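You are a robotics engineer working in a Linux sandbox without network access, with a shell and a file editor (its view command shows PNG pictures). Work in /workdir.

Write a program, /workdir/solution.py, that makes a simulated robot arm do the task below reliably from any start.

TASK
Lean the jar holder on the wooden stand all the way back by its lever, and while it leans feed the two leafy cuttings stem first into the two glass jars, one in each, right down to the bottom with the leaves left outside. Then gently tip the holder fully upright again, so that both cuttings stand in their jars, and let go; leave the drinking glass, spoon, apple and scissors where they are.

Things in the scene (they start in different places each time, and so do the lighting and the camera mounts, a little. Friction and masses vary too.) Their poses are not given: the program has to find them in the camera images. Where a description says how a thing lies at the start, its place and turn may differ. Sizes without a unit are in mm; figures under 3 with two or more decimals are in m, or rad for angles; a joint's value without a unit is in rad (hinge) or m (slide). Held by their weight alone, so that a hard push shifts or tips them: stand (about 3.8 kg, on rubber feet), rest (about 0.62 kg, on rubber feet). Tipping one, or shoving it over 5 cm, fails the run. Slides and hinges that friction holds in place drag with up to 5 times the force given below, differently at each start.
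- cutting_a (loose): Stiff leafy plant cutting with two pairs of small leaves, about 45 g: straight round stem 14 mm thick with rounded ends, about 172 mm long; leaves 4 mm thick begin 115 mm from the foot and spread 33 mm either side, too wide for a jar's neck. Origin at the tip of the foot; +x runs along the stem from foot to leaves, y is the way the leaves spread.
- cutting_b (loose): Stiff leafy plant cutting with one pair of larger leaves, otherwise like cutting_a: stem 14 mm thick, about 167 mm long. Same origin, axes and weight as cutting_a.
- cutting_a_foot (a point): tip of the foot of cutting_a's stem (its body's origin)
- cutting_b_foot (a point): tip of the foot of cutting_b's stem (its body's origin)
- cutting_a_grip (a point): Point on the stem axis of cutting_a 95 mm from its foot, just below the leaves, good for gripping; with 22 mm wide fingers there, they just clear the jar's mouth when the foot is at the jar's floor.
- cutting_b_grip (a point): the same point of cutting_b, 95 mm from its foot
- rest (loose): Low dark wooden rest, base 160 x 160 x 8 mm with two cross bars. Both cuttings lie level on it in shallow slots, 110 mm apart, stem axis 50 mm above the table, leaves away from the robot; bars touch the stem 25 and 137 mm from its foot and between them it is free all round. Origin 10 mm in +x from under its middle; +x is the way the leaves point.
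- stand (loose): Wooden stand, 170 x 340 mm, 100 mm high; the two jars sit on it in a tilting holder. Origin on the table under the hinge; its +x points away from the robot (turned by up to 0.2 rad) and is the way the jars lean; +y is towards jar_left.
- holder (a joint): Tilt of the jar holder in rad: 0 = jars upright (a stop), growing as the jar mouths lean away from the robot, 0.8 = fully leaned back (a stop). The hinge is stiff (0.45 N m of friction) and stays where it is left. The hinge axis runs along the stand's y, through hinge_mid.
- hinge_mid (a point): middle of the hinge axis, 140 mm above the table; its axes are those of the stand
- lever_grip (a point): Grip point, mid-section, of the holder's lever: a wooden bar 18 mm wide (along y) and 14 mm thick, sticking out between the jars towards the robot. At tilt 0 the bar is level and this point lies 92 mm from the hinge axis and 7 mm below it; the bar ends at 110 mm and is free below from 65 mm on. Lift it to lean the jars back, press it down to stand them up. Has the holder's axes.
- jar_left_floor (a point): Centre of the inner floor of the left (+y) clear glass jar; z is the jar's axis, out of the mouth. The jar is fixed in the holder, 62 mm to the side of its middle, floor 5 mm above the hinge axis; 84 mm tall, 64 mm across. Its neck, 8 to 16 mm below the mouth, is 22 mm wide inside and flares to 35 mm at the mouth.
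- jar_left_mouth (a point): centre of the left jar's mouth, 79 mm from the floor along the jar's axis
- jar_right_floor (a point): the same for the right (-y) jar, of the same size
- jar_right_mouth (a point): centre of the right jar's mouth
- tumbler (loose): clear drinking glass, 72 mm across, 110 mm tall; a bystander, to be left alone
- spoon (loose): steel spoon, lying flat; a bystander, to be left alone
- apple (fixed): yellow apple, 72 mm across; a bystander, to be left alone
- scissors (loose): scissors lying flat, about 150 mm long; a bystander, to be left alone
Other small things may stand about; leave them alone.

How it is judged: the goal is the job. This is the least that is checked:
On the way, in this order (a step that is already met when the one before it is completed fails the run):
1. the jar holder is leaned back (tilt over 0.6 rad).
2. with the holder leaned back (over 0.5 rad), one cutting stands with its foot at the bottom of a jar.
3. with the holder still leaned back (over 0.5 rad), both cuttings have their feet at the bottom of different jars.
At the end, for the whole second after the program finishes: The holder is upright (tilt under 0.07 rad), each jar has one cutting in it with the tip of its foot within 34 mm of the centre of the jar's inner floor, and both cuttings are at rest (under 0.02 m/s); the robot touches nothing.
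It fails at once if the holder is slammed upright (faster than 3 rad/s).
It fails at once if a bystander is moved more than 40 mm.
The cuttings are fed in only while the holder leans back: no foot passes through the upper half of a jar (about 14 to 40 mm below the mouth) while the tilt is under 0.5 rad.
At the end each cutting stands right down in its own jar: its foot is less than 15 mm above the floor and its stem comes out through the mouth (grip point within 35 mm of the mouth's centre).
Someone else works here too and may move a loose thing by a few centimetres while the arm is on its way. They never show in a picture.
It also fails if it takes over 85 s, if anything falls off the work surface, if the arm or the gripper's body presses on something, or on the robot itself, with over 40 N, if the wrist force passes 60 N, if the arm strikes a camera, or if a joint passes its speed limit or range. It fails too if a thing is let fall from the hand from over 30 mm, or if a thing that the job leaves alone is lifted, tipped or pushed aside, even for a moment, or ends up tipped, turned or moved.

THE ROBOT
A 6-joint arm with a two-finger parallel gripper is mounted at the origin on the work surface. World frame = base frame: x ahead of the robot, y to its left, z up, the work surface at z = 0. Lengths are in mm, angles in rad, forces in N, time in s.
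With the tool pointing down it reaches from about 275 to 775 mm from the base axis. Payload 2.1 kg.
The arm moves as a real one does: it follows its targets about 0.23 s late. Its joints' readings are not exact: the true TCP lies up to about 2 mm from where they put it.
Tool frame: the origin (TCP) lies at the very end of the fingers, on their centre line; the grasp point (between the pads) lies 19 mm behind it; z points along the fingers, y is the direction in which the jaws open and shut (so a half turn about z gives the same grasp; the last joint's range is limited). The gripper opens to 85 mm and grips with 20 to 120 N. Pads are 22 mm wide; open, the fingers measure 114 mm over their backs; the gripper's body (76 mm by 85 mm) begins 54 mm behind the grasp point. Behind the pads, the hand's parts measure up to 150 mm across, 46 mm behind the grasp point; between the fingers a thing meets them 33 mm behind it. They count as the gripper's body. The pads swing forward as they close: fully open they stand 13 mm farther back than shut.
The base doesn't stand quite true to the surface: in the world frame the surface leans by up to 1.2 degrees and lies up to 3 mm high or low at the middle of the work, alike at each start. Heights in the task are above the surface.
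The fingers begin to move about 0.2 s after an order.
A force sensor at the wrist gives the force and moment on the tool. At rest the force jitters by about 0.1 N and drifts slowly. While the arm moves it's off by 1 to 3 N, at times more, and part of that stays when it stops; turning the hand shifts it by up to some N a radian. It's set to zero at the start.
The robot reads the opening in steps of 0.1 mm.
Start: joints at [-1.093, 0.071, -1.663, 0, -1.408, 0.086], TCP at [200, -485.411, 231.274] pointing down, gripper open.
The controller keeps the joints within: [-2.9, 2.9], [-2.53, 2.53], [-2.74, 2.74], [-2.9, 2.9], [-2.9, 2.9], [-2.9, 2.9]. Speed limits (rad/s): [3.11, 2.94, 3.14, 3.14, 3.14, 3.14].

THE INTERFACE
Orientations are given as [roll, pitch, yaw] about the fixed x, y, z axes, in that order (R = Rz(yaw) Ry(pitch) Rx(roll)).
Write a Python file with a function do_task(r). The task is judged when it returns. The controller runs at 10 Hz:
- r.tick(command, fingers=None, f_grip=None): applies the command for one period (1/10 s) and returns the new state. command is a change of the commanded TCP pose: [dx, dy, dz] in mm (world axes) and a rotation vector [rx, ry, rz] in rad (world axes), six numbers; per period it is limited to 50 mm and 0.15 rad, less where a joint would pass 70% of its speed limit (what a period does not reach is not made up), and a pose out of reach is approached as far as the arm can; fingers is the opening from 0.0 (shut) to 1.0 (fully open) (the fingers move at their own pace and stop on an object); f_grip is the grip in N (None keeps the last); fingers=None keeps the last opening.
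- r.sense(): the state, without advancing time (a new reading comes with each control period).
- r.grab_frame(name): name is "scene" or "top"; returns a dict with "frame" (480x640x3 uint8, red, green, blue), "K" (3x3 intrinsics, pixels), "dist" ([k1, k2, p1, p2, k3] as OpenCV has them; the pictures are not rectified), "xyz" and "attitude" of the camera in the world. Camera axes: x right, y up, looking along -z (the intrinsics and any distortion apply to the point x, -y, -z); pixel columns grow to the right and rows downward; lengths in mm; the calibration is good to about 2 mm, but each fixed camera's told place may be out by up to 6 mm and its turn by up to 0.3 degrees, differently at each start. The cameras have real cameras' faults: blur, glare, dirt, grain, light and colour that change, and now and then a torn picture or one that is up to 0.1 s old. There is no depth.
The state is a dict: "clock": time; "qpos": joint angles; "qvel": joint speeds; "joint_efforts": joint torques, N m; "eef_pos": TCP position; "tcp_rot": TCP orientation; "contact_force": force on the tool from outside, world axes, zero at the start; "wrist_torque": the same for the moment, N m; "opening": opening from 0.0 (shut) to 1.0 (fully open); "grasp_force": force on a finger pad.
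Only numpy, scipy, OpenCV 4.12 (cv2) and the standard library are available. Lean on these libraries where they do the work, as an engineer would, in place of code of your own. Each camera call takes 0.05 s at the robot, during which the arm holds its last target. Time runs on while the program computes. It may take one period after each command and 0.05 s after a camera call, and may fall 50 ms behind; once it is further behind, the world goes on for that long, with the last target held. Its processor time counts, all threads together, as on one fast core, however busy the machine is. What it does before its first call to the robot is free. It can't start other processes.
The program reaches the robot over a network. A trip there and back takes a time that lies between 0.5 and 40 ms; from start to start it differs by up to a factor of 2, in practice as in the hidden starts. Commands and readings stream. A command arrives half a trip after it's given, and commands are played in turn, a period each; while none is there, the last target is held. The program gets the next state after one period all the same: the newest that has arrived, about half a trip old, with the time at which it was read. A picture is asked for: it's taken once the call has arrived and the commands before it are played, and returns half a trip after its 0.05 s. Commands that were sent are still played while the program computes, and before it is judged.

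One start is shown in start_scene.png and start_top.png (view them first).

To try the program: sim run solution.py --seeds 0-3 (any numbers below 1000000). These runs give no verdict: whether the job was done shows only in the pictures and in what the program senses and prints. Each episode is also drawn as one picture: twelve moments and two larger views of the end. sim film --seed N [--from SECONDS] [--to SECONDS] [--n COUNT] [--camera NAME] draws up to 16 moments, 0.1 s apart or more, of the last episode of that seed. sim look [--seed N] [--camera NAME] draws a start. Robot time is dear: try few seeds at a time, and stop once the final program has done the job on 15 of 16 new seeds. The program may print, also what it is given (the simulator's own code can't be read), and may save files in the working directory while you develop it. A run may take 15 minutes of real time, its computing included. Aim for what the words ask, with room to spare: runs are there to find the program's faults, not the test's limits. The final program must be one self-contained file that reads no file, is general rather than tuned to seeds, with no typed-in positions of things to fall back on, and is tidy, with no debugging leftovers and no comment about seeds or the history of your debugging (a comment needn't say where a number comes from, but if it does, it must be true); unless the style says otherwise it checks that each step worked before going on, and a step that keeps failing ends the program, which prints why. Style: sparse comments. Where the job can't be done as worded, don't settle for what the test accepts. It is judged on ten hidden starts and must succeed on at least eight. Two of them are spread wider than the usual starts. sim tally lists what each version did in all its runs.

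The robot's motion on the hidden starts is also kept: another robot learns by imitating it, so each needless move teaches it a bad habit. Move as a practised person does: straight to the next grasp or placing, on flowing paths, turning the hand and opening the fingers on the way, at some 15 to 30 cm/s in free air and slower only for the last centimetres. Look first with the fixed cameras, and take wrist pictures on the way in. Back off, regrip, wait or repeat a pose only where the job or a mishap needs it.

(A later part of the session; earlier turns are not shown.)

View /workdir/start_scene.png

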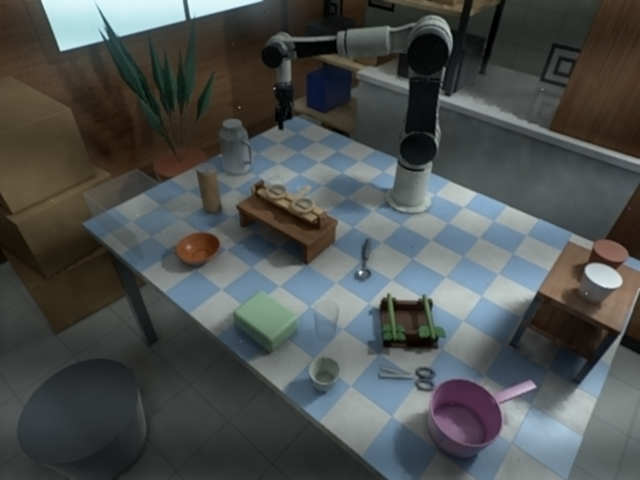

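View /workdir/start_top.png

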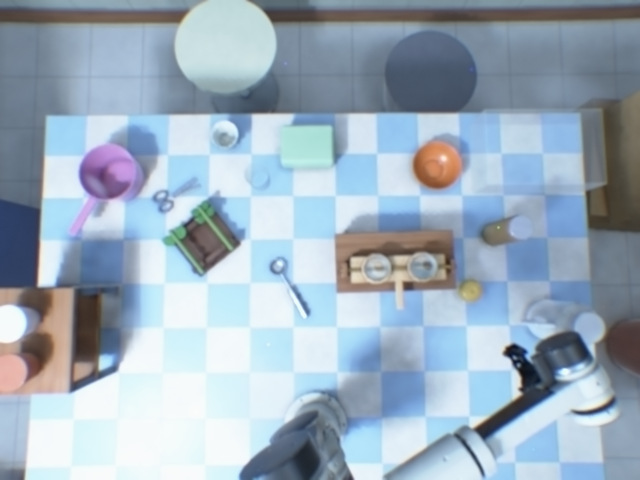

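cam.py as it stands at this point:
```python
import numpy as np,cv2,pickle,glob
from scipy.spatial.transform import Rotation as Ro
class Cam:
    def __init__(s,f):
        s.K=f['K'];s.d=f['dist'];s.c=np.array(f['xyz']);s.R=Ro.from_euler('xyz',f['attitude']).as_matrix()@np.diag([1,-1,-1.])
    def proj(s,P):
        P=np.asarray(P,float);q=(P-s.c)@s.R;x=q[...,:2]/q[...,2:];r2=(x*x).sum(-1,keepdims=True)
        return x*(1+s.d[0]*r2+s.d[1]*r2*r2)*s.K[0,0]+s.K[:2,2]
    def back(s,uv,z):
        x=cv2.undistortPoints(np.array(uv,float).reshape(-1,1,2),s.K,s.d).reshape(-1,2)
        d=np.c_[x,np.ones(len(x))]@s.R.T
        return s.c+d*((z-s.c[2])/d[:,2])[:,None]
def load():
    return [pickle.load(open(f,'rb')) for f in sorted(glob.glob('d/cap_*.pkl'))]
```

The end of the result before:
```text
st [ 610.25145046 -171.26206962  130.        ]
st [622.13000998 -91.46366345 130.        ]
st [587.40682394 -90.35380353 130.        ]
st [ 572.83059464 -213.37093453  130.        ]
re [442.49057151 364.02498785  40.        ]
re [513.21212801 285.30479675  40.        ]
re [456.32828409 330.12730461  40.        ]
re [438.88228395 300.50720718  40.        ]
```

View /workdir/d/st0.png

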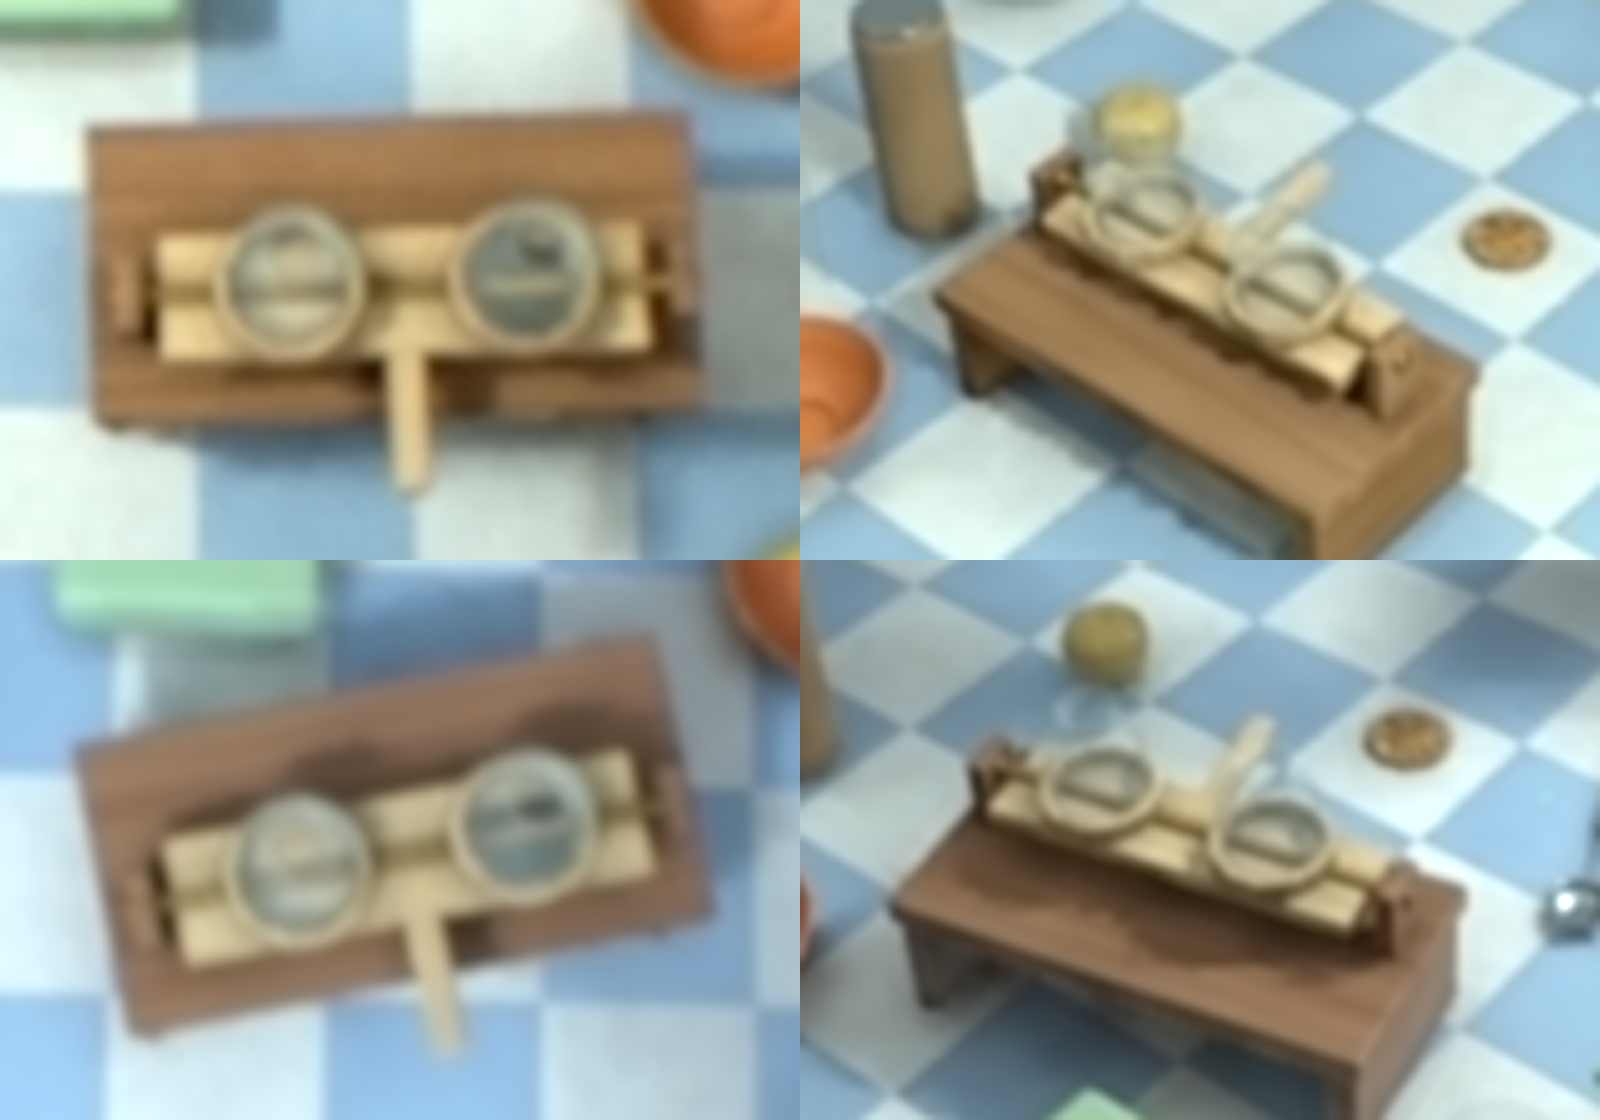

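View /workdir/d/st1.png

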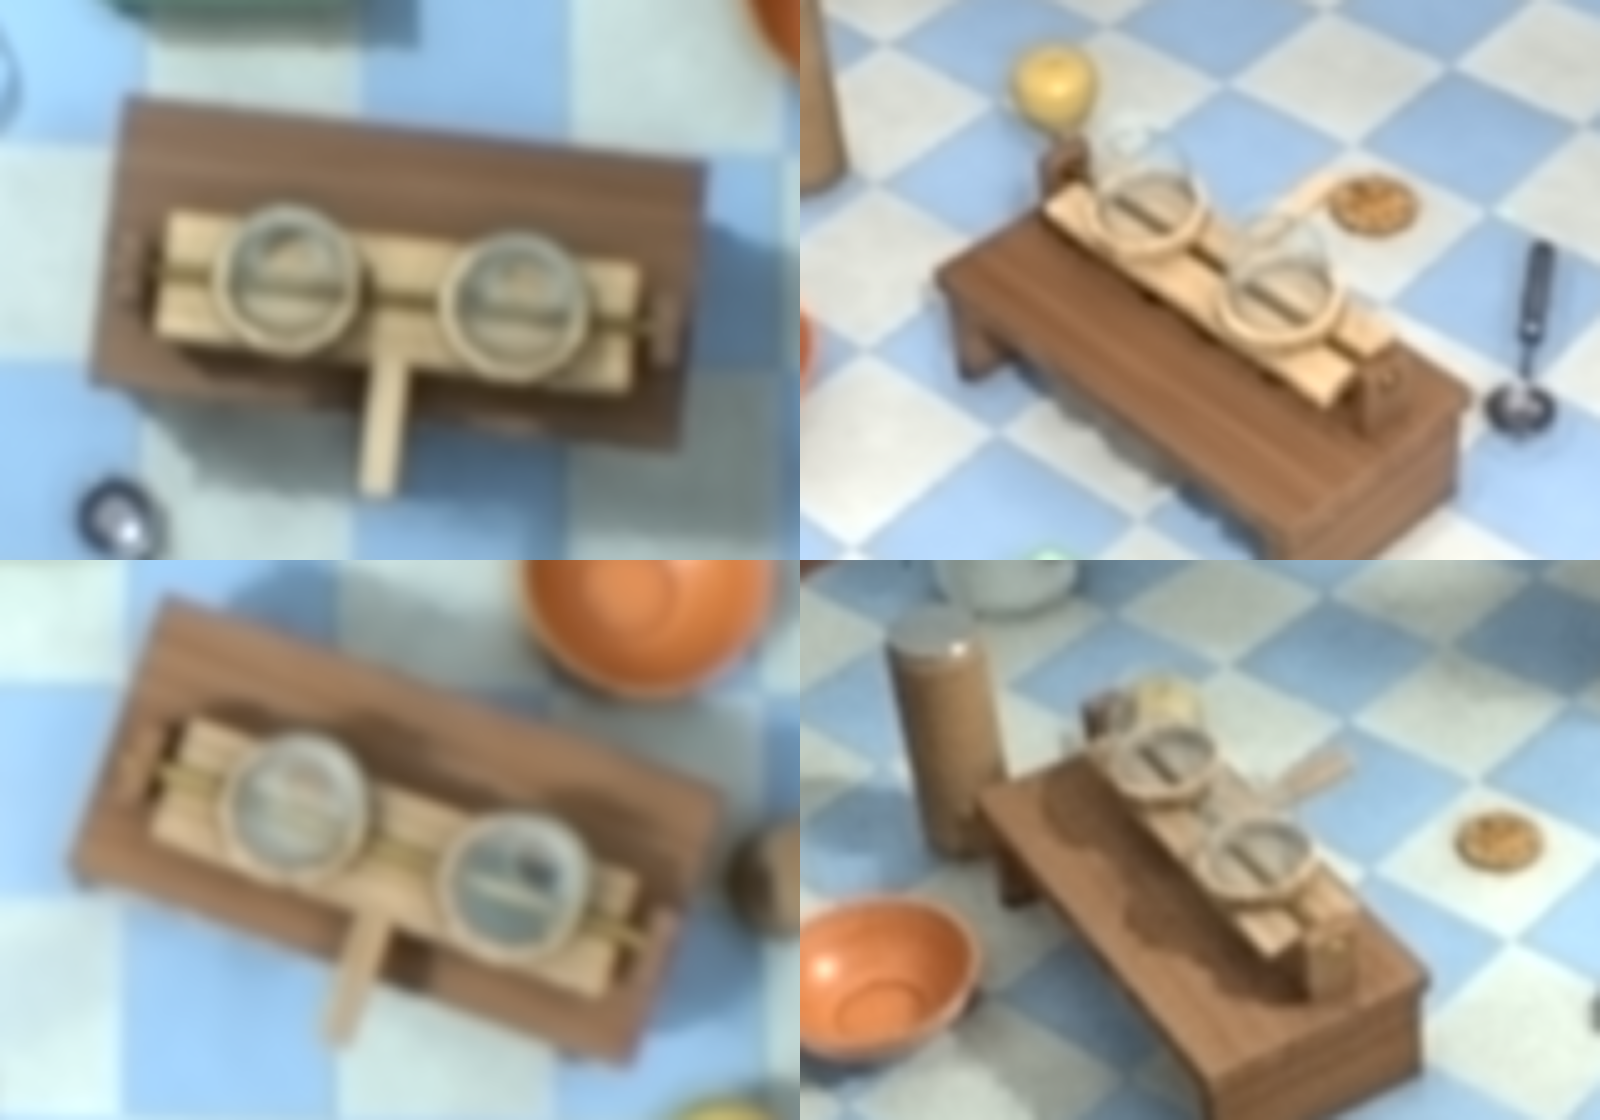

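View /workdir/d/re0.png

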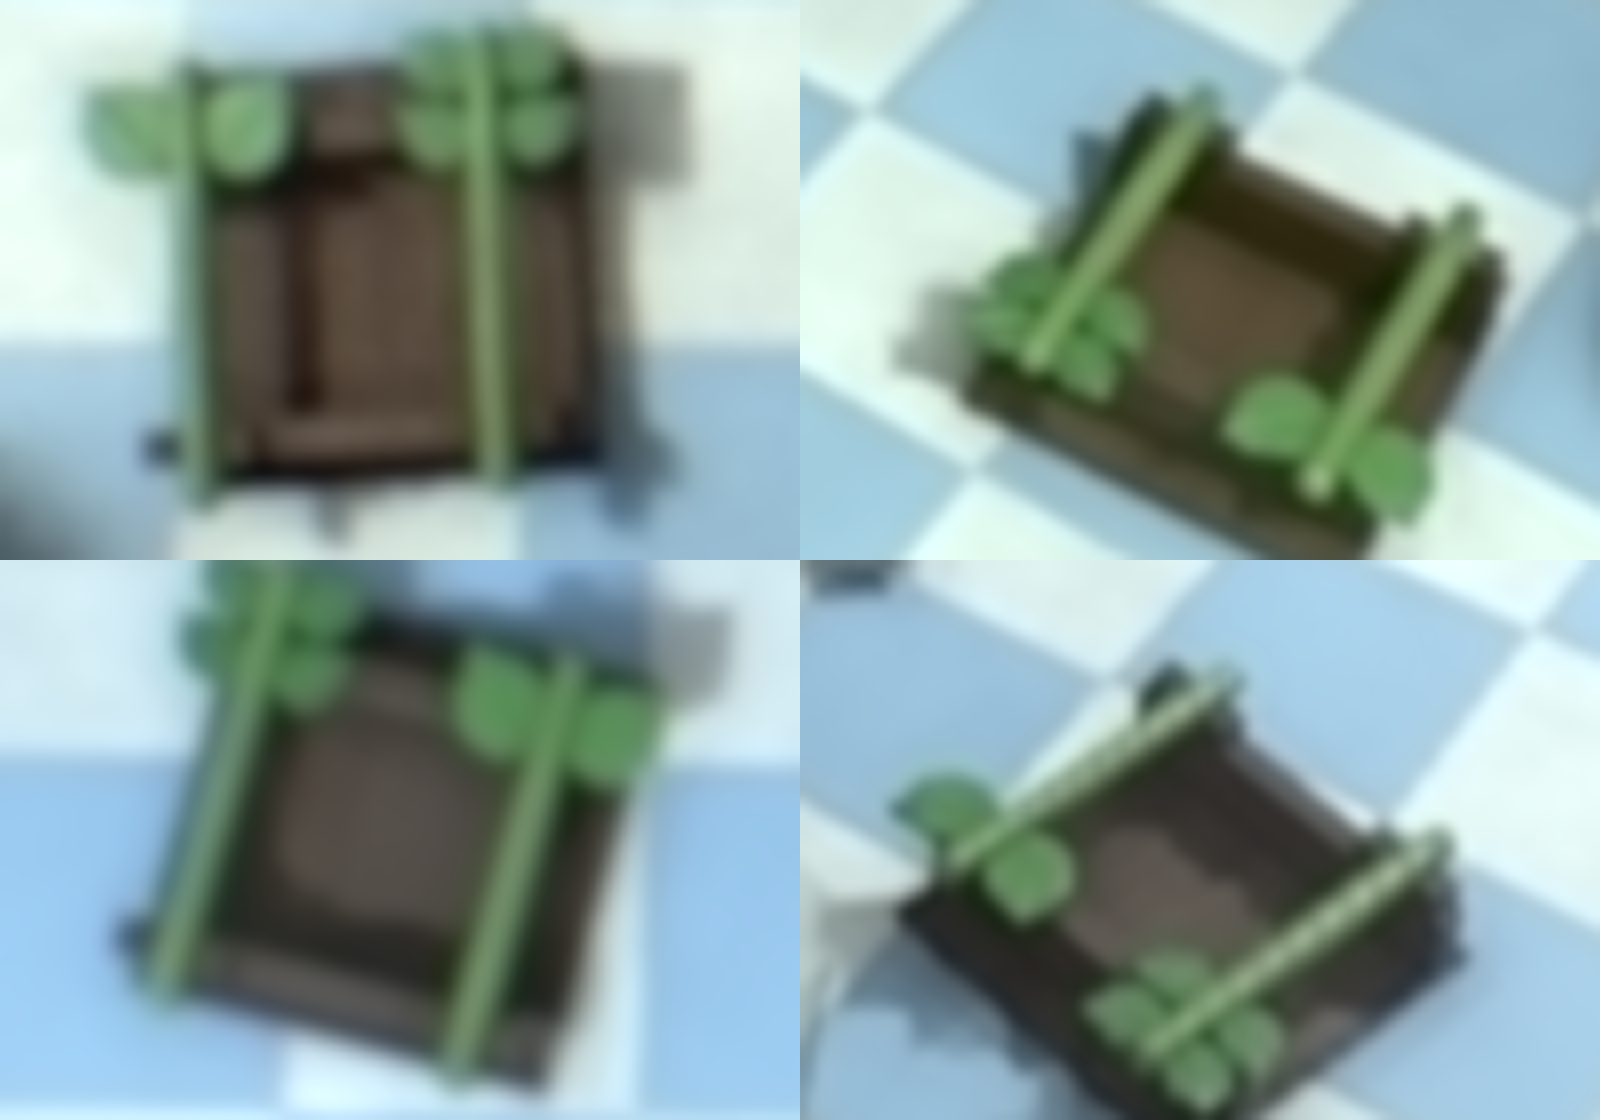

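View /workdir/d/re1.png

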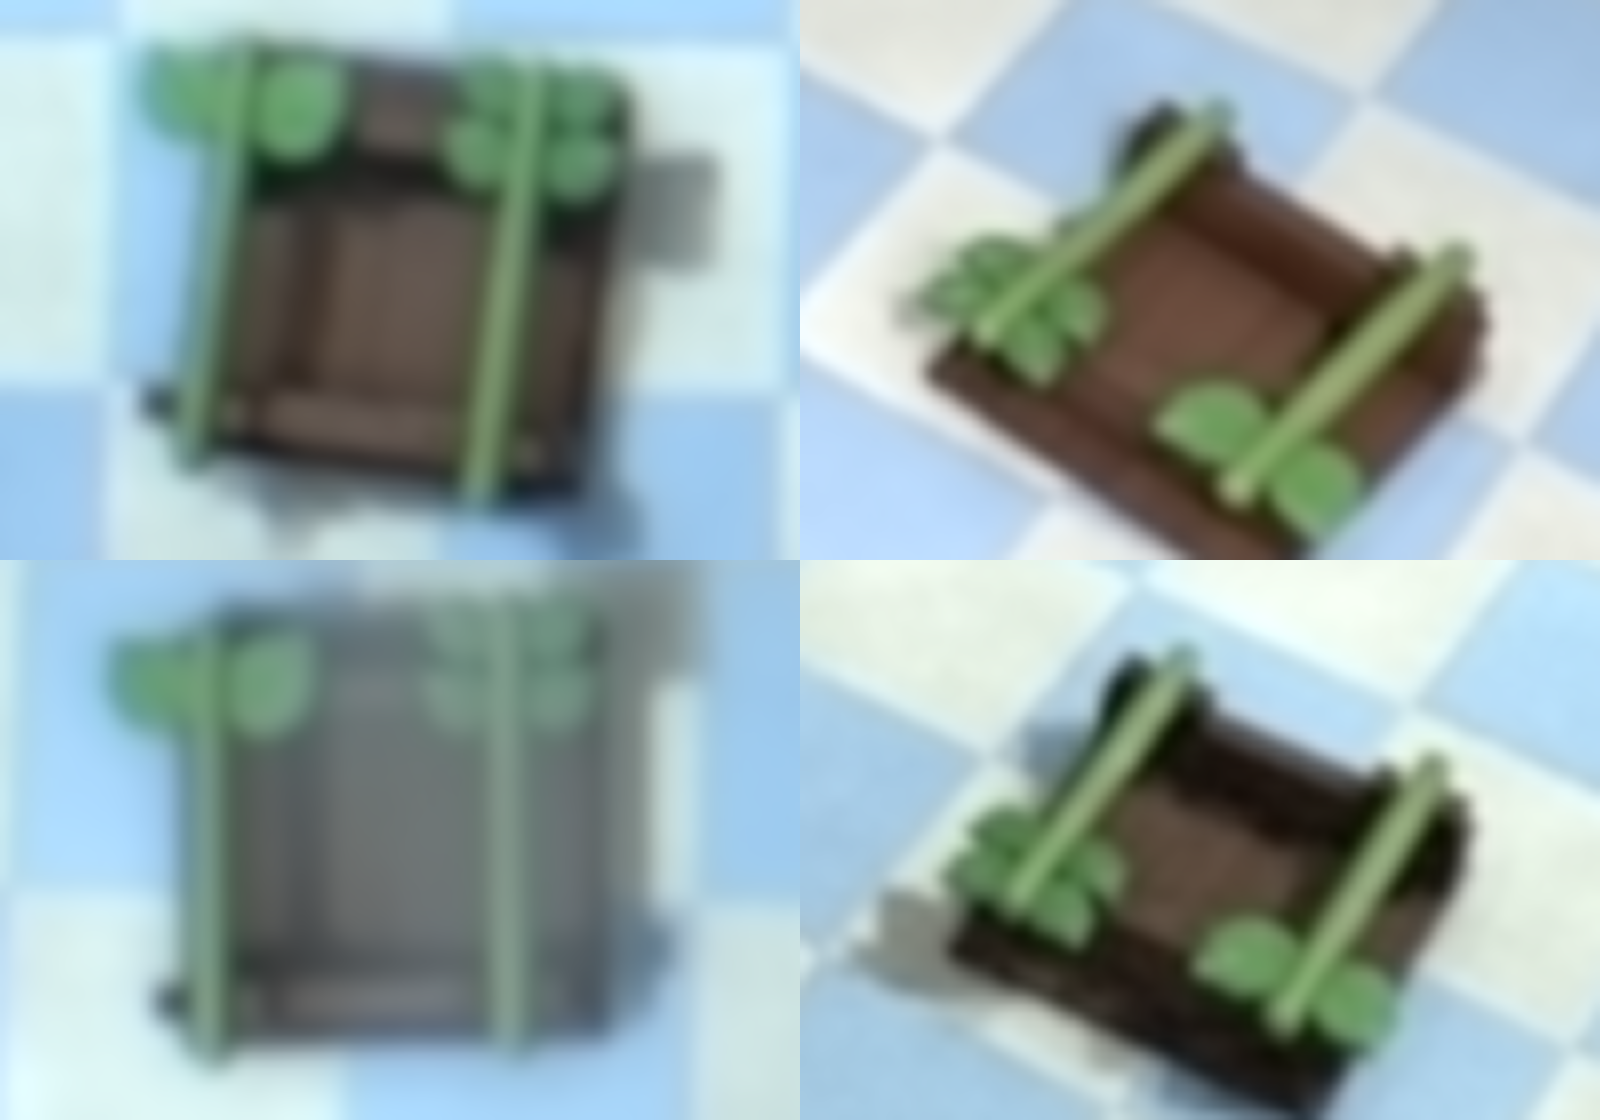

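```bash
cd /workdir; python3 -c "
from cam import *
d=load()[3];print(Cam(d['top'][0]).back([(265,275),(215,335),(420,345),(300,205),(150,335),(400,290)],0))"
cat > probe.py <<'E'
import numpy as np, pickle, time
from scipy.spatial.transform import Rotation as Ro
def do_task(r):
    s=r.sense(); L=[]; F=[]
    st=dict(p=s['eef_pos'].copy(),R=Ro.from_euler('xyz',s['tcp_rot']))
    def go(p,R,f=None):
        s=r.tick(np.r_[p-st['p'],(R*st['R'].inv()).as_rotvec()],f); st['p']=np.array(p,float);st['R']=R
        L.append((st['p'],R.as_rotvec(),f,s)); return s
    def mv(p,R,f=None,v=250):
        p=np.array(p,float);p0=st['p'];R0=st['R'];w=(R*R0.inv()).as_rotvec()
        n=int(max(np.linalg.norm(p-p0)/v,np.linalg.norm(w)/0.7)*15)+2
        for i in range(1,n+1):
            t=i/n;t=t*t*(3-2*t);go(p0+t*(p-p0),Ro.from_rotvec(w*t)*R0,f)
    def hold(n,f=None):
        for i in range(n): s=go(st['p'],st['R'],f)
        return s
    O=lambda yaw,a=0: Ro.from_euler('z',yaw)*Ro.from_euler('y',-a)*Ro.from_euler('x',np.pi)
    mv([330,-330,230],O(-.5),0)
    for x,y in((290,-320),(420,130),(640,40),(270,330)):
        mv([x,y,150],O(0));mv([x,y,20],O(0));f0=hold(5)['contact_force']
        while st['p'][2]>-20:
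            s=go(st['p']-[0,0,.6],st['R'])
            if s['contact_force'][2]-f0[2]>4:break
        print([(round(l[0][2],1),round(l[3]['eef_pos'][2],2),round(l[3]['contact_force'][2]-f0[2],1)) for l in L[-4:]])
        s=hold(4);print(x,y,st['p'][2],s['eef_pos'],s['contact_force']-f0)
        F.append((s,r.grab_frame('top'),r.grab_frame('scene')))
        mv([x,y,150],O(0))
    mv([450,0,330],O(.3,.7),1);hold(4);mv([600,-100,330],O(-.4,.5),.4);hold(8)
    F.append((s,r.grab_frame('top'),r.grab_frame('scene')))
    mv([550,-100,330],O(.2,-.4),0);hold(6)
    pickle.dump((L,F),open('/workdir/d/probe.pkl','wb'))
E
```

```text
[[ 441.12753874  149.53608336    0.        ]
 [ 259.81978925  295.95027083    0.        ]
 [ 237.14411115 -318.37711173    0.        ]
 [ 656.47957058   46.87433152    0.        ]
 [ 256.76454836  492.3674384     0.        ]
 [ 400.3910428  -258.89685678    0.        ]]
```

```bash
cd /workdir; sim run probe.py --seeds 0
```

```text
seed 0: ran (48.95 s)
  peaks (forces smoothed over 0.04 s; joint_speed as a share of its limit): {'wrist_N': 46.72, 'joint_speed': 0.3}
  printed:
    [(np.float64(-2.8), np.float64(-1.18), np.float64(0.1)), (np.float64(-3.4), np.float64(-1.78), np.float64(0.2)), (np.float64(-4.0), np.float64(-2.37), np.float64(0.2)), (np.float64(-4.6), np.float64(-2.76), np.float64(17.9))]
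    290 -320 -4.600000000000001 [ 290.00776262 -320.12176608   -2.84904618] [-7.50055134  9.85113006 39.06866383]
    [(np.float64(-2.2), np.float64(-0.58), np.float64(0.0)), (np.float64(-2.8), np.float64(-1.19), np.float64(-0.4)), (np.float64(-3.4), np.float64(-1.79), np.float64(-0.2)), (np.float64(-4.0), np.float64(-2.1), np.float64(18.3))]
    420 130 -4.000000000000002 [420.04754384 130.02848282  -2.19556799] [-12.49132978  -3.14192336  39.40093683]
    [(np.float64(-1.0), np.float64(0.62), np.float64(-0.4)), (np.float64(-1.6), np.float64(0.02), np.float64(-0.0)), (np.float64(-2.2), np.float64(-0.56), np.float64(2.5)), (np.float64(-2.8), np.float64(-0.59), np.float64(10.1))]
    640 40 -2.800000000000002 [640.02395659  39.98565837  -0.66115054] [-7.27156926  1.08893926 22.82593241]
    [(np.float64(-3.4), np.float64(-1.78), np.float64(0.2)), (np.float64(-4.0), np.float64(-2.37), np.float64(0.2)), (np.float64(-4.6), np.float64(-2.97), np.float64(-0.0)), (np.float64(-5.2), np.float64(-3.18), np.float64(18.7))]
    270 330 -5.200000000000001 [270.03884559 330.09790458  -3.26900402] [ -9.48262764 -10.25612625  43.57640811]
seed 0 drawn, picture: /workdir/pics/film_5_0.png
1 run
```

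```bash
cd /workdir; cat > fk.py <<'E'
import pickle,numpy as np
from scipy.spatial.transform import Rotation as Ro
from scipy.optimize import least_squares
np.set_printoptions(precision=3,suppress=True,linewidth=170)
L,F=pickle.load(open('d/probe.pkl','rb'))
Q=np.array([l[3]['qpos'] for l in L]);P=np.array([l[3]['eef_pos'] for l in L]);R=Ro.from_euler('xyz',[l[3]['tcp_rot'] for l in L])
import itertools
for sg in itertools.product((1,-1),repeat=6):
  for ax4 in 'xz':
   Rr=Ro.identity(len(Q))
   for a,s,q in zip('zyy'+ax4+'y'+ax4,sg,Q.T): Rr=Rr*Ro.from_euler(a,s*q)
   E=Rr.inv()*R; e=(E*E[0].inv()).magnitude().max()
   if e<.02: print(sg,ax4,e,E[0].as_matrix());best=(sg,ax4)
sg,ax4=best
Rr=Ro.identity(len(Q));A=[np.tile(np.eye(3),(len(Q),1,1))[:,:,2:]]
for i,(a,s,q) in enumerate(zip('zyy'+ax4+'y'+ax4,sg,Q.T)):
    Rr=Rr*Ro.from_euler(a,s*q)
    A.append(Rr.as_matrix()[:,:,{0:[0,1],1:[0,2],2:[0,2],3:[],4:[0,2],5:[]}[i]])
A=np.concatenate(A,2).reshape(len(Q)*3,-1);x=np.linalg.lstsq(A,P.ravel())[0];print(x,np.abs(A@x-P.ravel()).max())
for l in L[:24]+L[-75:]: s=l[3];print(round(s['clock'],3),l[0],s['eef_pos'],s['contact_force'],s['wrist_torque'],l[2],round(s['opening'],3),round(s['grasp_force'],1))
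E
python3 fk.py
```

View /workdir/pics/film_5_0.png

```text
(1, 1, -1, 1, -1, 1) z 1.3817458028663103e-15 [[-1. -0. -0.]
 [ 0. -1.  0.]
 [-0.  0.  1.]]
[291.643   0.302 -45.215  -2.345 347.399  -1.199 509.037   1.899 324.004] 14.055293188411042
0.083 [ 201.472 -483.648  231.237] [ 200.004 -485.388  231.24 ] [-0.109 -0.222  0.088] [-0.002 -0.005  0.004] 0 1.0 0.0
0.183 [ 205.598 -478.716  231.197] [ 200.106 -485.364  231.41 ] [-0.145  0.26   0.073] [ 0.005  0.013 -0.002] 0 1.0 0.0
0.283 [ 212.008 -471.052  231.135] [ 201.267 -484.352  231.814] [ 0.015 -1.01   0.037] [-0.027  0.017 -0.008] 0 0.922 0.0
0.383 [ 220.323 -461.113  231.055] [ 204.112 -480.522  231.449] [-1.1   -0.062  0.557] [-0.004  0.02   0.001] 0 0.762 0.0
0.483 [ 230.161 -449.352  230.961] [ 209.246 -474.399  231.241] [-0.099 -0.484  0.047] [-0.013  0.021  0.001] 0 0.589 0.0
0.583 [ 241.141 -436.225  230.855] [ 216.404 -466.042  231.247] [-1.933 -0.006 -0.784] [-0.007  0.029 -0.005] 0 0.408 0.0
0.683 [ 252.883 -422.189  230.742] [ 225.238 -455.725  231.259] [-1.928  0.24   0.248] [-0.012  0.027  0.004] 0 0.221 0.0
0.783 [ 265.006 -407.696  230.625] [ 235.386 -443.833  231.226] [-1.863 -0.066  0.145] [-0.003  0.035 -0.001] 0 0.04 0.0
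0.883 [ 277.129 -393.204  230.509] [ 246.448 -430.744  231.177] [-1.562 -0.657 -0.607] [-0.01   0.032  0.007] 0 0.0 0.0
0.983 [ 288.871 -379.167  230.396] [ 258.134 -416.93   231.14 ] [-1.699 -0.708 -1.045] [-0.003  0.028 -0.001] 0 0.0 0.0
1.083 [ 299.852 -366.041  230.29 ] [ 270.046 -402.803  231.072] [-1.161  1.08   0.434] [-0.003  0.034  0.004] 0 0.0 0.0
1.183 [ 309.689 -354.28   230.195] [ 281.842 -388.826  230.997] [-0.708 -0.527  0.027] [0.006 0.035 0.006] 0 0.0 0.0
1.283 [ 318.004 -344.34   230.115] [ 293.107 -375.431  230.896] [-2.138  0.094  0.237] [0.006 0.041 0.008] 0 0.0 0.0
1.383 [ 324.415 -336.677  230.054] [ 303.447 -363.051  230.78 ] [-0.823  1.176  0.102] [0.011 0.039 0.008] 0 0.0 0.0
1.483 [ 328.54  -331.745  230.014] [ 312.491 -352.16   230.673] [-1.073  0.354  0.473] [0.005 0.049 0.009] 0 0.0 0.0
1.583 [ 330. -330.  230.] [ 319.622 -343.322  230.473] [-1.447  0.666  0.314] [0.012 0.043 0.011] 0 0.0 0.0
1.683 [ 329.213 -329.803  228.426] [ 324.673 -336.961  230.23 ] [-1.721  0.13  -0.257] [0.011 0.053 0.014] None 0.0 0.0
1.783 [ 327.037 -329.259  224.074] [ 327.418 -333.149  229.845] [-2.392  0.176 -0.367] [0.007 0.044 0.013] None 0.0 0.0
1.883 [ 323.75  -328.438  217.5  ] [ 327.933 -331.22   228.503] [-1.234 -0.285 -0.02 ] [0.    0.044 0.009] None 0.0 0.0
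1.983 [ 319.63  -327.407  209.259] [ 327.032 -330.167  225.32 ] [-1.571 -0.572  0.233] [-0.011  0.055  0.015] None 0.0 0.0
2.083 [ 314.954 -326.238  199.907] [ 324.989 -328.952  220.197] [-1.847 -0.462  0.254] [-0.013  0.052  0.005] None 0.0 0.0
2.183 [ 310. -325.  190.] [ 321.74  -327.924  213.389] [-2.529 -0.071 -0.089] [-0.018  0.057  0.018] None 0.0 0.0
2.283 [ 305.046 -323.762  180.093] [ 317.656 -326.848  205.165] [-1.331  0.283  0.564] [-0.014  0.058  0.015] None 0.0 0.0
2.383 [ 300.37  -322.593  170.741] [ 313.088 -325.698  196.056] [-2.501 -1.053 -0.526] [-0.016  0.074  0.01 ] None 0.0 0.0
40.025 [345.062 192.387 225.062] [320.25  238.379 200.528] [-3.083 -0.028 -0.949] [-0.062  0.213  0.024] 1 1.0 0.0
40.125 [355.002 174.162 235.002] [329.478 221.736 209.719] [-2.833 -0.643 -0.848] [-0.065  0.243  0.017] 1 1.0 0.0
40.225 [364.998 155.838 244.998] [339.037 204.451 219.22 ] [-3.377 -0.706  0.273] [-0.081  0.264  0.015] 1 1.0 0.0
40.325 [374.938 137.613 254.938] [348.818 186.751 228.95 ] [-2.213 -0.269 -1.215] [-0.084  0.28   0.021] 1 1.0 0.0
40.425 [384.714 119.691 264.714] [358.909 168.516 238.87 ] [-2.752 -1.141 -0.818] [-0.098  0.307  0.022] 1 1.0 0.0
40.525 [394.216 102.271 274.216] [368.829 150.396 248.724] [-1.938 -1.754  0.291] [-0.1    0.319  0.014] 1 1.0 0.0
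40.625 [403.333  85.556 283.333] [378.524 132.492 258.411] [-2.462 -1.322 -1.294] [-0.113  0.342  0.015] 1 1.0 0.0
40.725 [411.957  69.745 291.957] [387.996 114.93  267.903] [-2.2   -2.291 -0.371] [-0.117  0.369  0.017] 1 1.0 0.0
40.825 [419.977  55.042 299.977] [397.054  97.85  276.894] [-2.953 -1.129 -0.589] [-0.133  0.383  0.01 ] 1 1.0 0.0
40.925 [427.284  41.646 307.284] [405.384  81.42  284.687] [-2.198 -1.342 -1.665] [-0.14   0.408  0.013] 1 1.0 0.0
41.025 [433.768  29.759 313.768] [413.55   66.041 292.917] [-2.201 -0.694 -1.148] [-0.145  0.414  0.011] 1 1.0 0.0
41.125 [439.319  19.582 319.319] [421.102  51.759 300.583] [-3.31  -0.595 -0.913] [-0.157  0.43  -0.   ] 1 1.0 0.0
41.225 [443.827  11.317 323.827] [427.898  38.818 308.009] [-2.56  -1.511 -0.576] [-0.165  0.441 -0.001] 1 1.0 0.0
41.325 [447.183   5.164 327.183] [433.891  27.398 314.279] [-1.608 -0.854 -0.978] [-0.176  0.446 -0.008] 1 1.0 0.0
41.425 [449.278   1.324 329.278] [438.957  17.727 319.395] [-1.241 -1.567 -2.423] [-0.178  0.462  0.006] 1 1.0 0.0
41.525 [450.   0. 330.] [442.991  10.026 323.462] [-2.349 -2.176 -1.096] [-0.176  0.468 -0.003] 1 1.0 0.0
41.625 [450.   0. 330.] [445.858   4.499 326.373] [-2.081 -1.817 -1.42 ] [-0.182  0.474 -0.008] None 1.0 0.0
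41.725 [450.   0. 330.] [447.757   1.61  328.281] [-2.345 -1.855 -1.412] [-0.189  0.486  0.003] None 1.0 0.0
41.825 [450.   0. 330.] [448.848   0.744 329.239] [-2.557 -1.609 -1.287] [-0.182  0.473 -0.002] None 1.0 0.0
41.925 [450.   0. 330.] [449.375   0.621 329.617] [-2.101 -1.594 -1.09 ] [-0.177  0.486  0.002] None 1.0 0.0
42.025 [451.496  -0.997 330.   ] [449.656   0.533 329.824] [-2.168 -1.468 -1.334] [-0.177  0.479  0.001] 0.4 1.0 0.0
42.125 [455.74   -3.827 330.   ] [450.03    0.344 330.004] [-2.205 -1.57  -1.235] [-0.182  0.487  0.004] 0.4 1.0 0.0
42.225 [462.365  -8.243 330.   ] [451.336  -0.921 330.269] [-1.684 -1.058 -1.055] [-0.183  0.499  0.01 ] 0.4 0.922 0.0
42.325 [471.005 -14.004 330.   ] [454.406  -3.379 330.417] [-2.111 -1.723 -0.951] [-0.165  0.504  0.016] 0.4 0.762 0.0
42.425 [481.295 -20.863 330.   ] [459.511  -6.81  330.357] [-2.494 -1.42  -1.157] [-0.148  0.494  0.009] 0.4 0.589 0.0
42.525 [492.866 -28.577 330.   ] [466.53  -11.545 330.24 ] [-2.625 -1.993 -1.431] [-0.146  0.508  0.008] 0.4 0.413 0.0
42.625 [505.353 -36.902 330.   ] [475.352 -17.501 330.227] [-2.148 -1.417 -0.712] [-0.126  0.495  0.008] 0.4 0.4 0.0
42.725 [518.39  -45.593 330.   ] [485.652 -24.435 330.15 ] [-1.982 -1.58  -0.563] [-0.093  0.487  0.005] 0.4 0.4 0.0
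42.825 [531.61  -54.407 330.   ] [497.136 -32.083 330.087] [-0.661 -0.554 -1.898] [-0.076  0.474  0.001] 0.4 0.4 0.0
42.925 [544.647 -63.098 330.   ] [509.444 -40.248 330.017] [-2.443 -0.892 -1.834] [-0.066  0.459 -0.002] 0.4 0.4 0.0
43.025 [557.134 -71.423 330.   ] [522.272 -48.671 329.986] [-1.922 -0.453 -0.754] [-0.023  0.459  0.007] 0.4 0.4 0.0
43.125 [568.705 -79.137 330.   ] [535.534 -57.115 330.134] [-2.66   0.566 -1.38 ] [ 0.004  0.443 -0.004] 0.4 0.4 0.0
43.225 [578.995 -85.996 330.   ] [548.191 -65.387 330.029] [-2.087 -0.921  0.103] [0.02  0.425 0.001] 0.4 0.4 0.0
43.325 [587.635 -91.757 330.   ] [560.23  -73.24  329.859] [-1.48  -0.904 -0.048] [ 0.043  0.406 -0.   ] 0.4 0.4 0.0
43.425 [594.26  -96.173 330.   ] [571.249 -80.447 329.629] [-1.352 -0.988 -0.938] [ 0.056  0.397 -0.007] 0.4 0.4 0.0
43.525 [598.504 -99.003 330.   ] [580.883 -86.764 329.379] [-1.315 -0.474 -0.695] [ 0.074  0.378 -0.001] 0.4 0.4 0.0
43.625 [ 600. -100.  330.] [588.769 -91.836 329.123] [-1.235 -0.358 -0.599] [ 0.083  0.364 -0.011] 0.4 0.4 0.0
43.725 [ 600. -100.  330.] [594.404 -95.426 328.819] [-1.337 -0.079 -1.029] [ 0.095  0.357 -0.002] None 0.4 0.0
43.825 [ 600. -100.  330.] [597.512 -97.58  329.018] [-1.077 -0.331 -0.7  ] [ 0.097  0.359 -0.002] None 0.4 0.0
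43.925 [ 600. -100.  330.] [598.883 -98.649 329.762] [-1.321 -0.57  -0.883] [ 0.105  0.359 -0.002] None 0.4 0.0
44.025 [ 600. -100.  330.] [599.437 -99.238 330.385] [-1.252 -0.391 -0.728] [ 0.093  0.355 -0.006] None 0.4 0.0
44.125 [ 600. -100.  330.] [599.703 -99.606 330.564] [-1.542 -0.502 -0.861] [ 0.101  0.365 -0.003] None 0.4 0.0
44.225 [ 600. -100.  330.] [599.827 -99.811 330.425] [-1.273 -0.409 -0.771] [ 0.113  0.368 -0.011] None 0.4 0.0
44.325 [ 600. -100.  330.] [599.892 -99.91  330.259] [-1.577 -0.429 -0.858] [ 0.109  0.368 -0.007] None 0.4 0.0
44.425 [ 600. -100.  330.] [599.937 -99.971 330.163] [-1.773 -0.148 -0.826] [ 0.107  0.367 -0.003] None 0.4 0.0
44.708 [ 599.747 -100.     330.   ] [ 599.968 -100.021  330.048] [-1.731 -0.452 -0.958] [ 0.103  0.36  -0.012] 0 0.4 0.0
44.808 [ 599.016 -100.     330.   ] [ 599.895 -100.123  330.091] [-1.659 -0.261 -1.053] [ 0.103  0.366 -0.004] 0 0.4 0.0
44.908 [ 597.852 -100.     330.   ] [ 599.611 -100.239  330.222] [-1.23  -0.101 -0.96 ] [ 0.105  0.357 -0.004] 0 0.317 0.0
45.008 [ 596.296 -100.     330.   ] [ 599.053 -100.106  330.251] [-1.305 -0.602 -0.756] [ 0.108  0.353 -0.002] 0 0.142 0.0
45.108 [ 594.394 -100.     330.   ] [ 598.178 -100.117  330.207] [-1.893 -0.591 -0.975] [ 0.107  0.361 -0.004] 0 0.003 0.0
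45.208 [ 592.188 -100.     330.   ] [ 596.947 -100.196  330.138] [-1.827 -0.79  -0.459] [ 0.096  0.338 -0.001] 0 0.0 0.0
45.308 [ 589.721 -100.     330.   ] [ 595.35  -100.319  330.06 ] [-1.905  0.173 -1.142] [0.097 0.322 0.001] 0 0.0 0.0
45.408 [ 587.037 -100.     330.   ] [ 593.411 -100.427  330.029] [-1.532 -0.149 -1.069] [ 0.077  0.304 -0.011] 0 0.0 0.0
45.508 [ 584.18 -100.    330.  ] [ 591.207 -100.5    330.01 ] [-2.038 -1.024 -0.607] [ 0.074  0.283 -0.001] 0 0.0 0.0
45.608 [ 581.192 -100.     330.   ] [ 588.758 -100.55   329.973] [-2.344 -1.25  -1.122] [0.06  0.26  0.007] 0 0.0 0.0
45.708 [ 578.118 -100.     330.   ] [ 586.1   -100.578  329.938] [-2.337 -0.316 -0.147] [0.058 0.229 0.012] 0 0.0 0.0
45.808 [ 575. -100.  330.] [ 583.272 -100.579  329.86 ] [-2.195 -0.886 -0.147] [0.048 0.195 0.007] 0 0.0 0.0
45.908 [ 571.882 -100.     330.   ] [ 580.332 -100.563  329.788] [-1.885 -1.372 -0.457] [0.034 0.17  0.006] 0 0.0 0.0
46.008 [ 568.808 -100.     330.   ] [ 577.318 -100.547  329.727] [-1.984 -0.848 -0.41 ] [0.03  0.132 0.008] 0 0.0 0.0
46.108 [ 565.82 -100.    330.  ] [ 574.266 -100.525  329.648] [-2.566 -1.319 -0.191] [0.012 0.106 0.014] 0 0.0 0.0
46.208 [ 562.963 -100.     330.   ] [ 571.21  -100.508  329.563] [-2.036 -1.107  0.341] [0.017 0.071 0.01 ] 0 0.0 0.0
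46.308 [ 560.279 -100.     330.   ] [ 568.209 -100.462  329.467] [-2.169 -1.541 -0.613] [0.003 0.044 0.014] 0 0.0 0.0
46.408 [ 557.812 -100.     330.   ] [ 565.314 -100.142  329.278] [-1.905 -0.095 -0.276] [0.009 0.001 0.016] 0 0.0 0.0
46.508 [ 555.606 -100.     330.   ] [ 562.489 -100.528  329.183] [-2.269 -0.357 -0.249] [-0.002 -0.015  0.032] 0 0.0 0.0
46.608 [ 553.704 -100.     330.   ] [ 559.886 -100.63   329.126] [-1.886 -1.51   0.206] [ 0.009 -0.055  0.024] 0 0.0 0.0
46.708 [ 552.148 -100.     330.   ] [ 557.541 -100.618  329.066] [-2.999 -0.477  0.791] [ 0.001 -0.081  0.026] 0 0.0 0.0
46.808 [ 550.984 -100.     330.   ] [ 555.475 -100.581  329.005] [-3.218 -0.998  1.138] [ 0.008 -0.108  0.034] 0 0.0 0.0
46.908 [ 550.253 -100.     330.   ] [ 553.722 -100.561  328.956] [-2.524 -0.585  1.002] [ 0.01  -0.114  0.04 ] 0 0.0 0.0
47.008 [ 550. -100.  330.] [ 552.257 -100.478  329.092] [-2.781 -1.38   0.339] [ 0.007 -0.129  0.037] 0 0.0 0.0
47.108 [ 550. -100.  330.] [ 551.218 -100.254  329.407] [-2.943 -1.455  1.044] [ 0.015 -0.145  0.024] None 0.0 0.0
47.208 [ 550. -100.  330.] [ 550.579 -100.09   329.731] [-2.539 -1.277  0.495] [ 0.017 -0.153  0.034] None 0.0 0.0
47.308 [ 550. -100.  330.] [ 550.2   -100.021  330.057] [-2.287 -1.177  0.926] [ 0.022 -0.143  0.03 ] None 0.0 0.0
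47.408 [ 550. -100.  330.] [ 550.023 -100.031  330.316] [-2.589 -1.313  1.146] [ 0.01  -0.147  0.043] None 0.0 0.0
47.508 [ 550. -100.  330.] [ 549.961 -100.035  330.352] [-2.662 -1.553  0.996] [ 0.011 -0.14   0.037] None 0.0 0.0
47.608 [ 550. -100.  330.] [ 549.947 -100.019  330.261] [-2.857 -1.293  0.783] [ 0.018 -0.155  0.033] None 0.0 0.0
```

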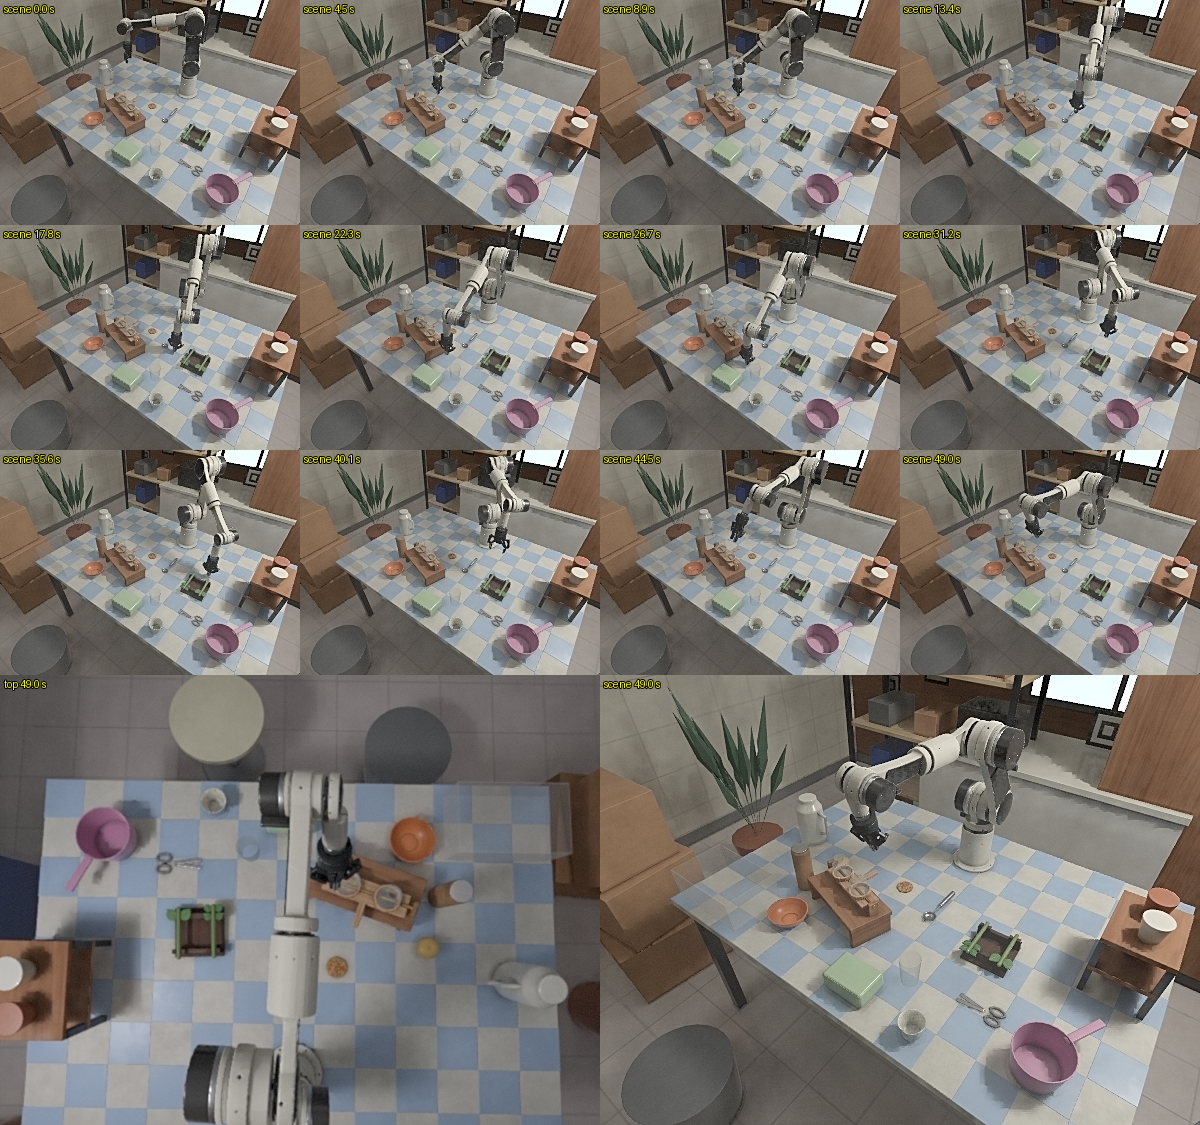

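```bash
cd /workdir; sed -i 's/3:\[\],4/3:[0,1],4/; /^for l in L\[:24/d' fk.py; python3 fk.py
cat > chk.py <<'E'
from cam import *
from scipy.optimize import least_squares
from scipy import ndimage as ndi
np.set_printoptions(precision=2,suppress=True,linewidth=170)
def corners(cam,im):
    S=4.;xs=np.arange(-200,950,S);ys=np.arange(-850,850,S)
    X,Y=np.meshgrid(xs,ys,indexing='ij');uv=cam.proj(np.stack([X,Y,0*X],-1)).astype('f4')
    l=np.log(im.astype('f4')+8);g=l[...,0]*1.0+l[...,1]*0-l[...,2]*0.5
    w=cv2.remap(g,uv[...,0],uv[...,1],cv2.INTER_LINEAR,borderMode=cv2.BORDER_REPLICATE)
    b=cv2.blur(w,(5,5));k=4
    q=[np.roll(b,(i,j),(0,1)) for i,j in((k,k),(-k,-k),(k,-k),(-k,k))]
    sc=np.maximum(np.minimum(q[0],q[1])-np.maximum(q[2],q[3]),np.minimum(q[2],q[3])-np.maximum(q[0],q[1]))-abs(q[0]-q[1])-abs(q[2]-q[3])
    sc=cv2.GaussianBlur(sc,(0,0),1)
    i,j=np.nonzero((sc==ndi.maximum_filter(sc,15))&(sc>.08))
    p=uv[i,j].reshape(-1,1,2).copy();ok=(p[:,0]>8).all(1)&(p[:,0]<[631,471]).all(1);p=p[ok]
    p=cv2.cornerSubPix(cv2.GaussianBlur(im[...,0].astype('f4'),(0,0),.7),p,(4,4),(-1,-1),(3,30,.005))
    return p[:,0]
if __name__=='__main__':
  for d in load():
   for n in('top','scene'):
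    cam=Cam(d[n][0]);im=np.mean([x['frame'] for x in d[n][:2]],0)
    p=corners(cam,im);P=cam.back(p,0)[:,:2]
    pit=np.arange(100,170,.2);z=np.exp(2j*np.pi*P[None]/pit[:,None,None]).mean(1);k=abs(z).sum(1).argmax()
    a=pit[k];o=np.angle(z[k])/2/np.pi*a;ij=np.round((P-o)/a)
    def f(x):
        W=np.c_[ij*x[0],0*ij[:,0]];W=Ro.from_rotvec(x[4:7]).apply(W-[3*x[0],0,0])+x[1:4];return (cam.proj(W)-p).ravel()
    x0=np.r_[a,o[0]+3*a,o[1],0,0,0,0];r=least_squares(lambda x:np.r_[f(x),(x[3]+2)*10],x0,loss='cauchy',f_scale=.3,x_scale='jac')
    print(n,len(p),r.x[:4],np.degrees(r.x[4:]),np.median(abs(r.fun)))
E
python3 chk.py
```

```text
(1, 1, -1, 1, -1, 1) z 1.3817458028663103e-15 [[-1. -0. -0.]
 [ 0. -1.  0.]
 [-0.  0.  1.]]
[291.03   0.     8.68   0.   346.41  -0.   505.31   0.   -54.02   0.   323.25] 9.094947017729282e-13
top 54 [131.35 414.32 -64.59  -2.  ] [ 0.1  -0.22 -0.04] 0.4104148997969901
scene 56 [130.75 413.24 -60.26  -2.  ] [ 0.55  0.57 -0.4 ] 0.20121568152222835
top 50 [130.62 413.44 -58.85  -2.  ] [ 0.31 -0.19  0.01] 0.3679853441391856
scene 49 [130.2  427.41 -61.51  -2.  ] [ 0.36  0.32 -0.26] 0.20826733796229746
top 55 [131.49 410.29  60.66  -2.  ] [-0.24 -0.22  0.02] 0.5187052488585948
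scene 50 [130.94 418.62 -66.42  -2.  ] [ 0.26  0.35 -0.26] 0.18920109901304727
top 42 [131.61 413.14 -66.12  -2.  ] [-0.17  0.92  0.01] 0.6547659680663287
scene 34 [131.6  414.39  63.08  -2.  ] [ 0.52  0.52 -0.3 ] 0.2425545052203688
```

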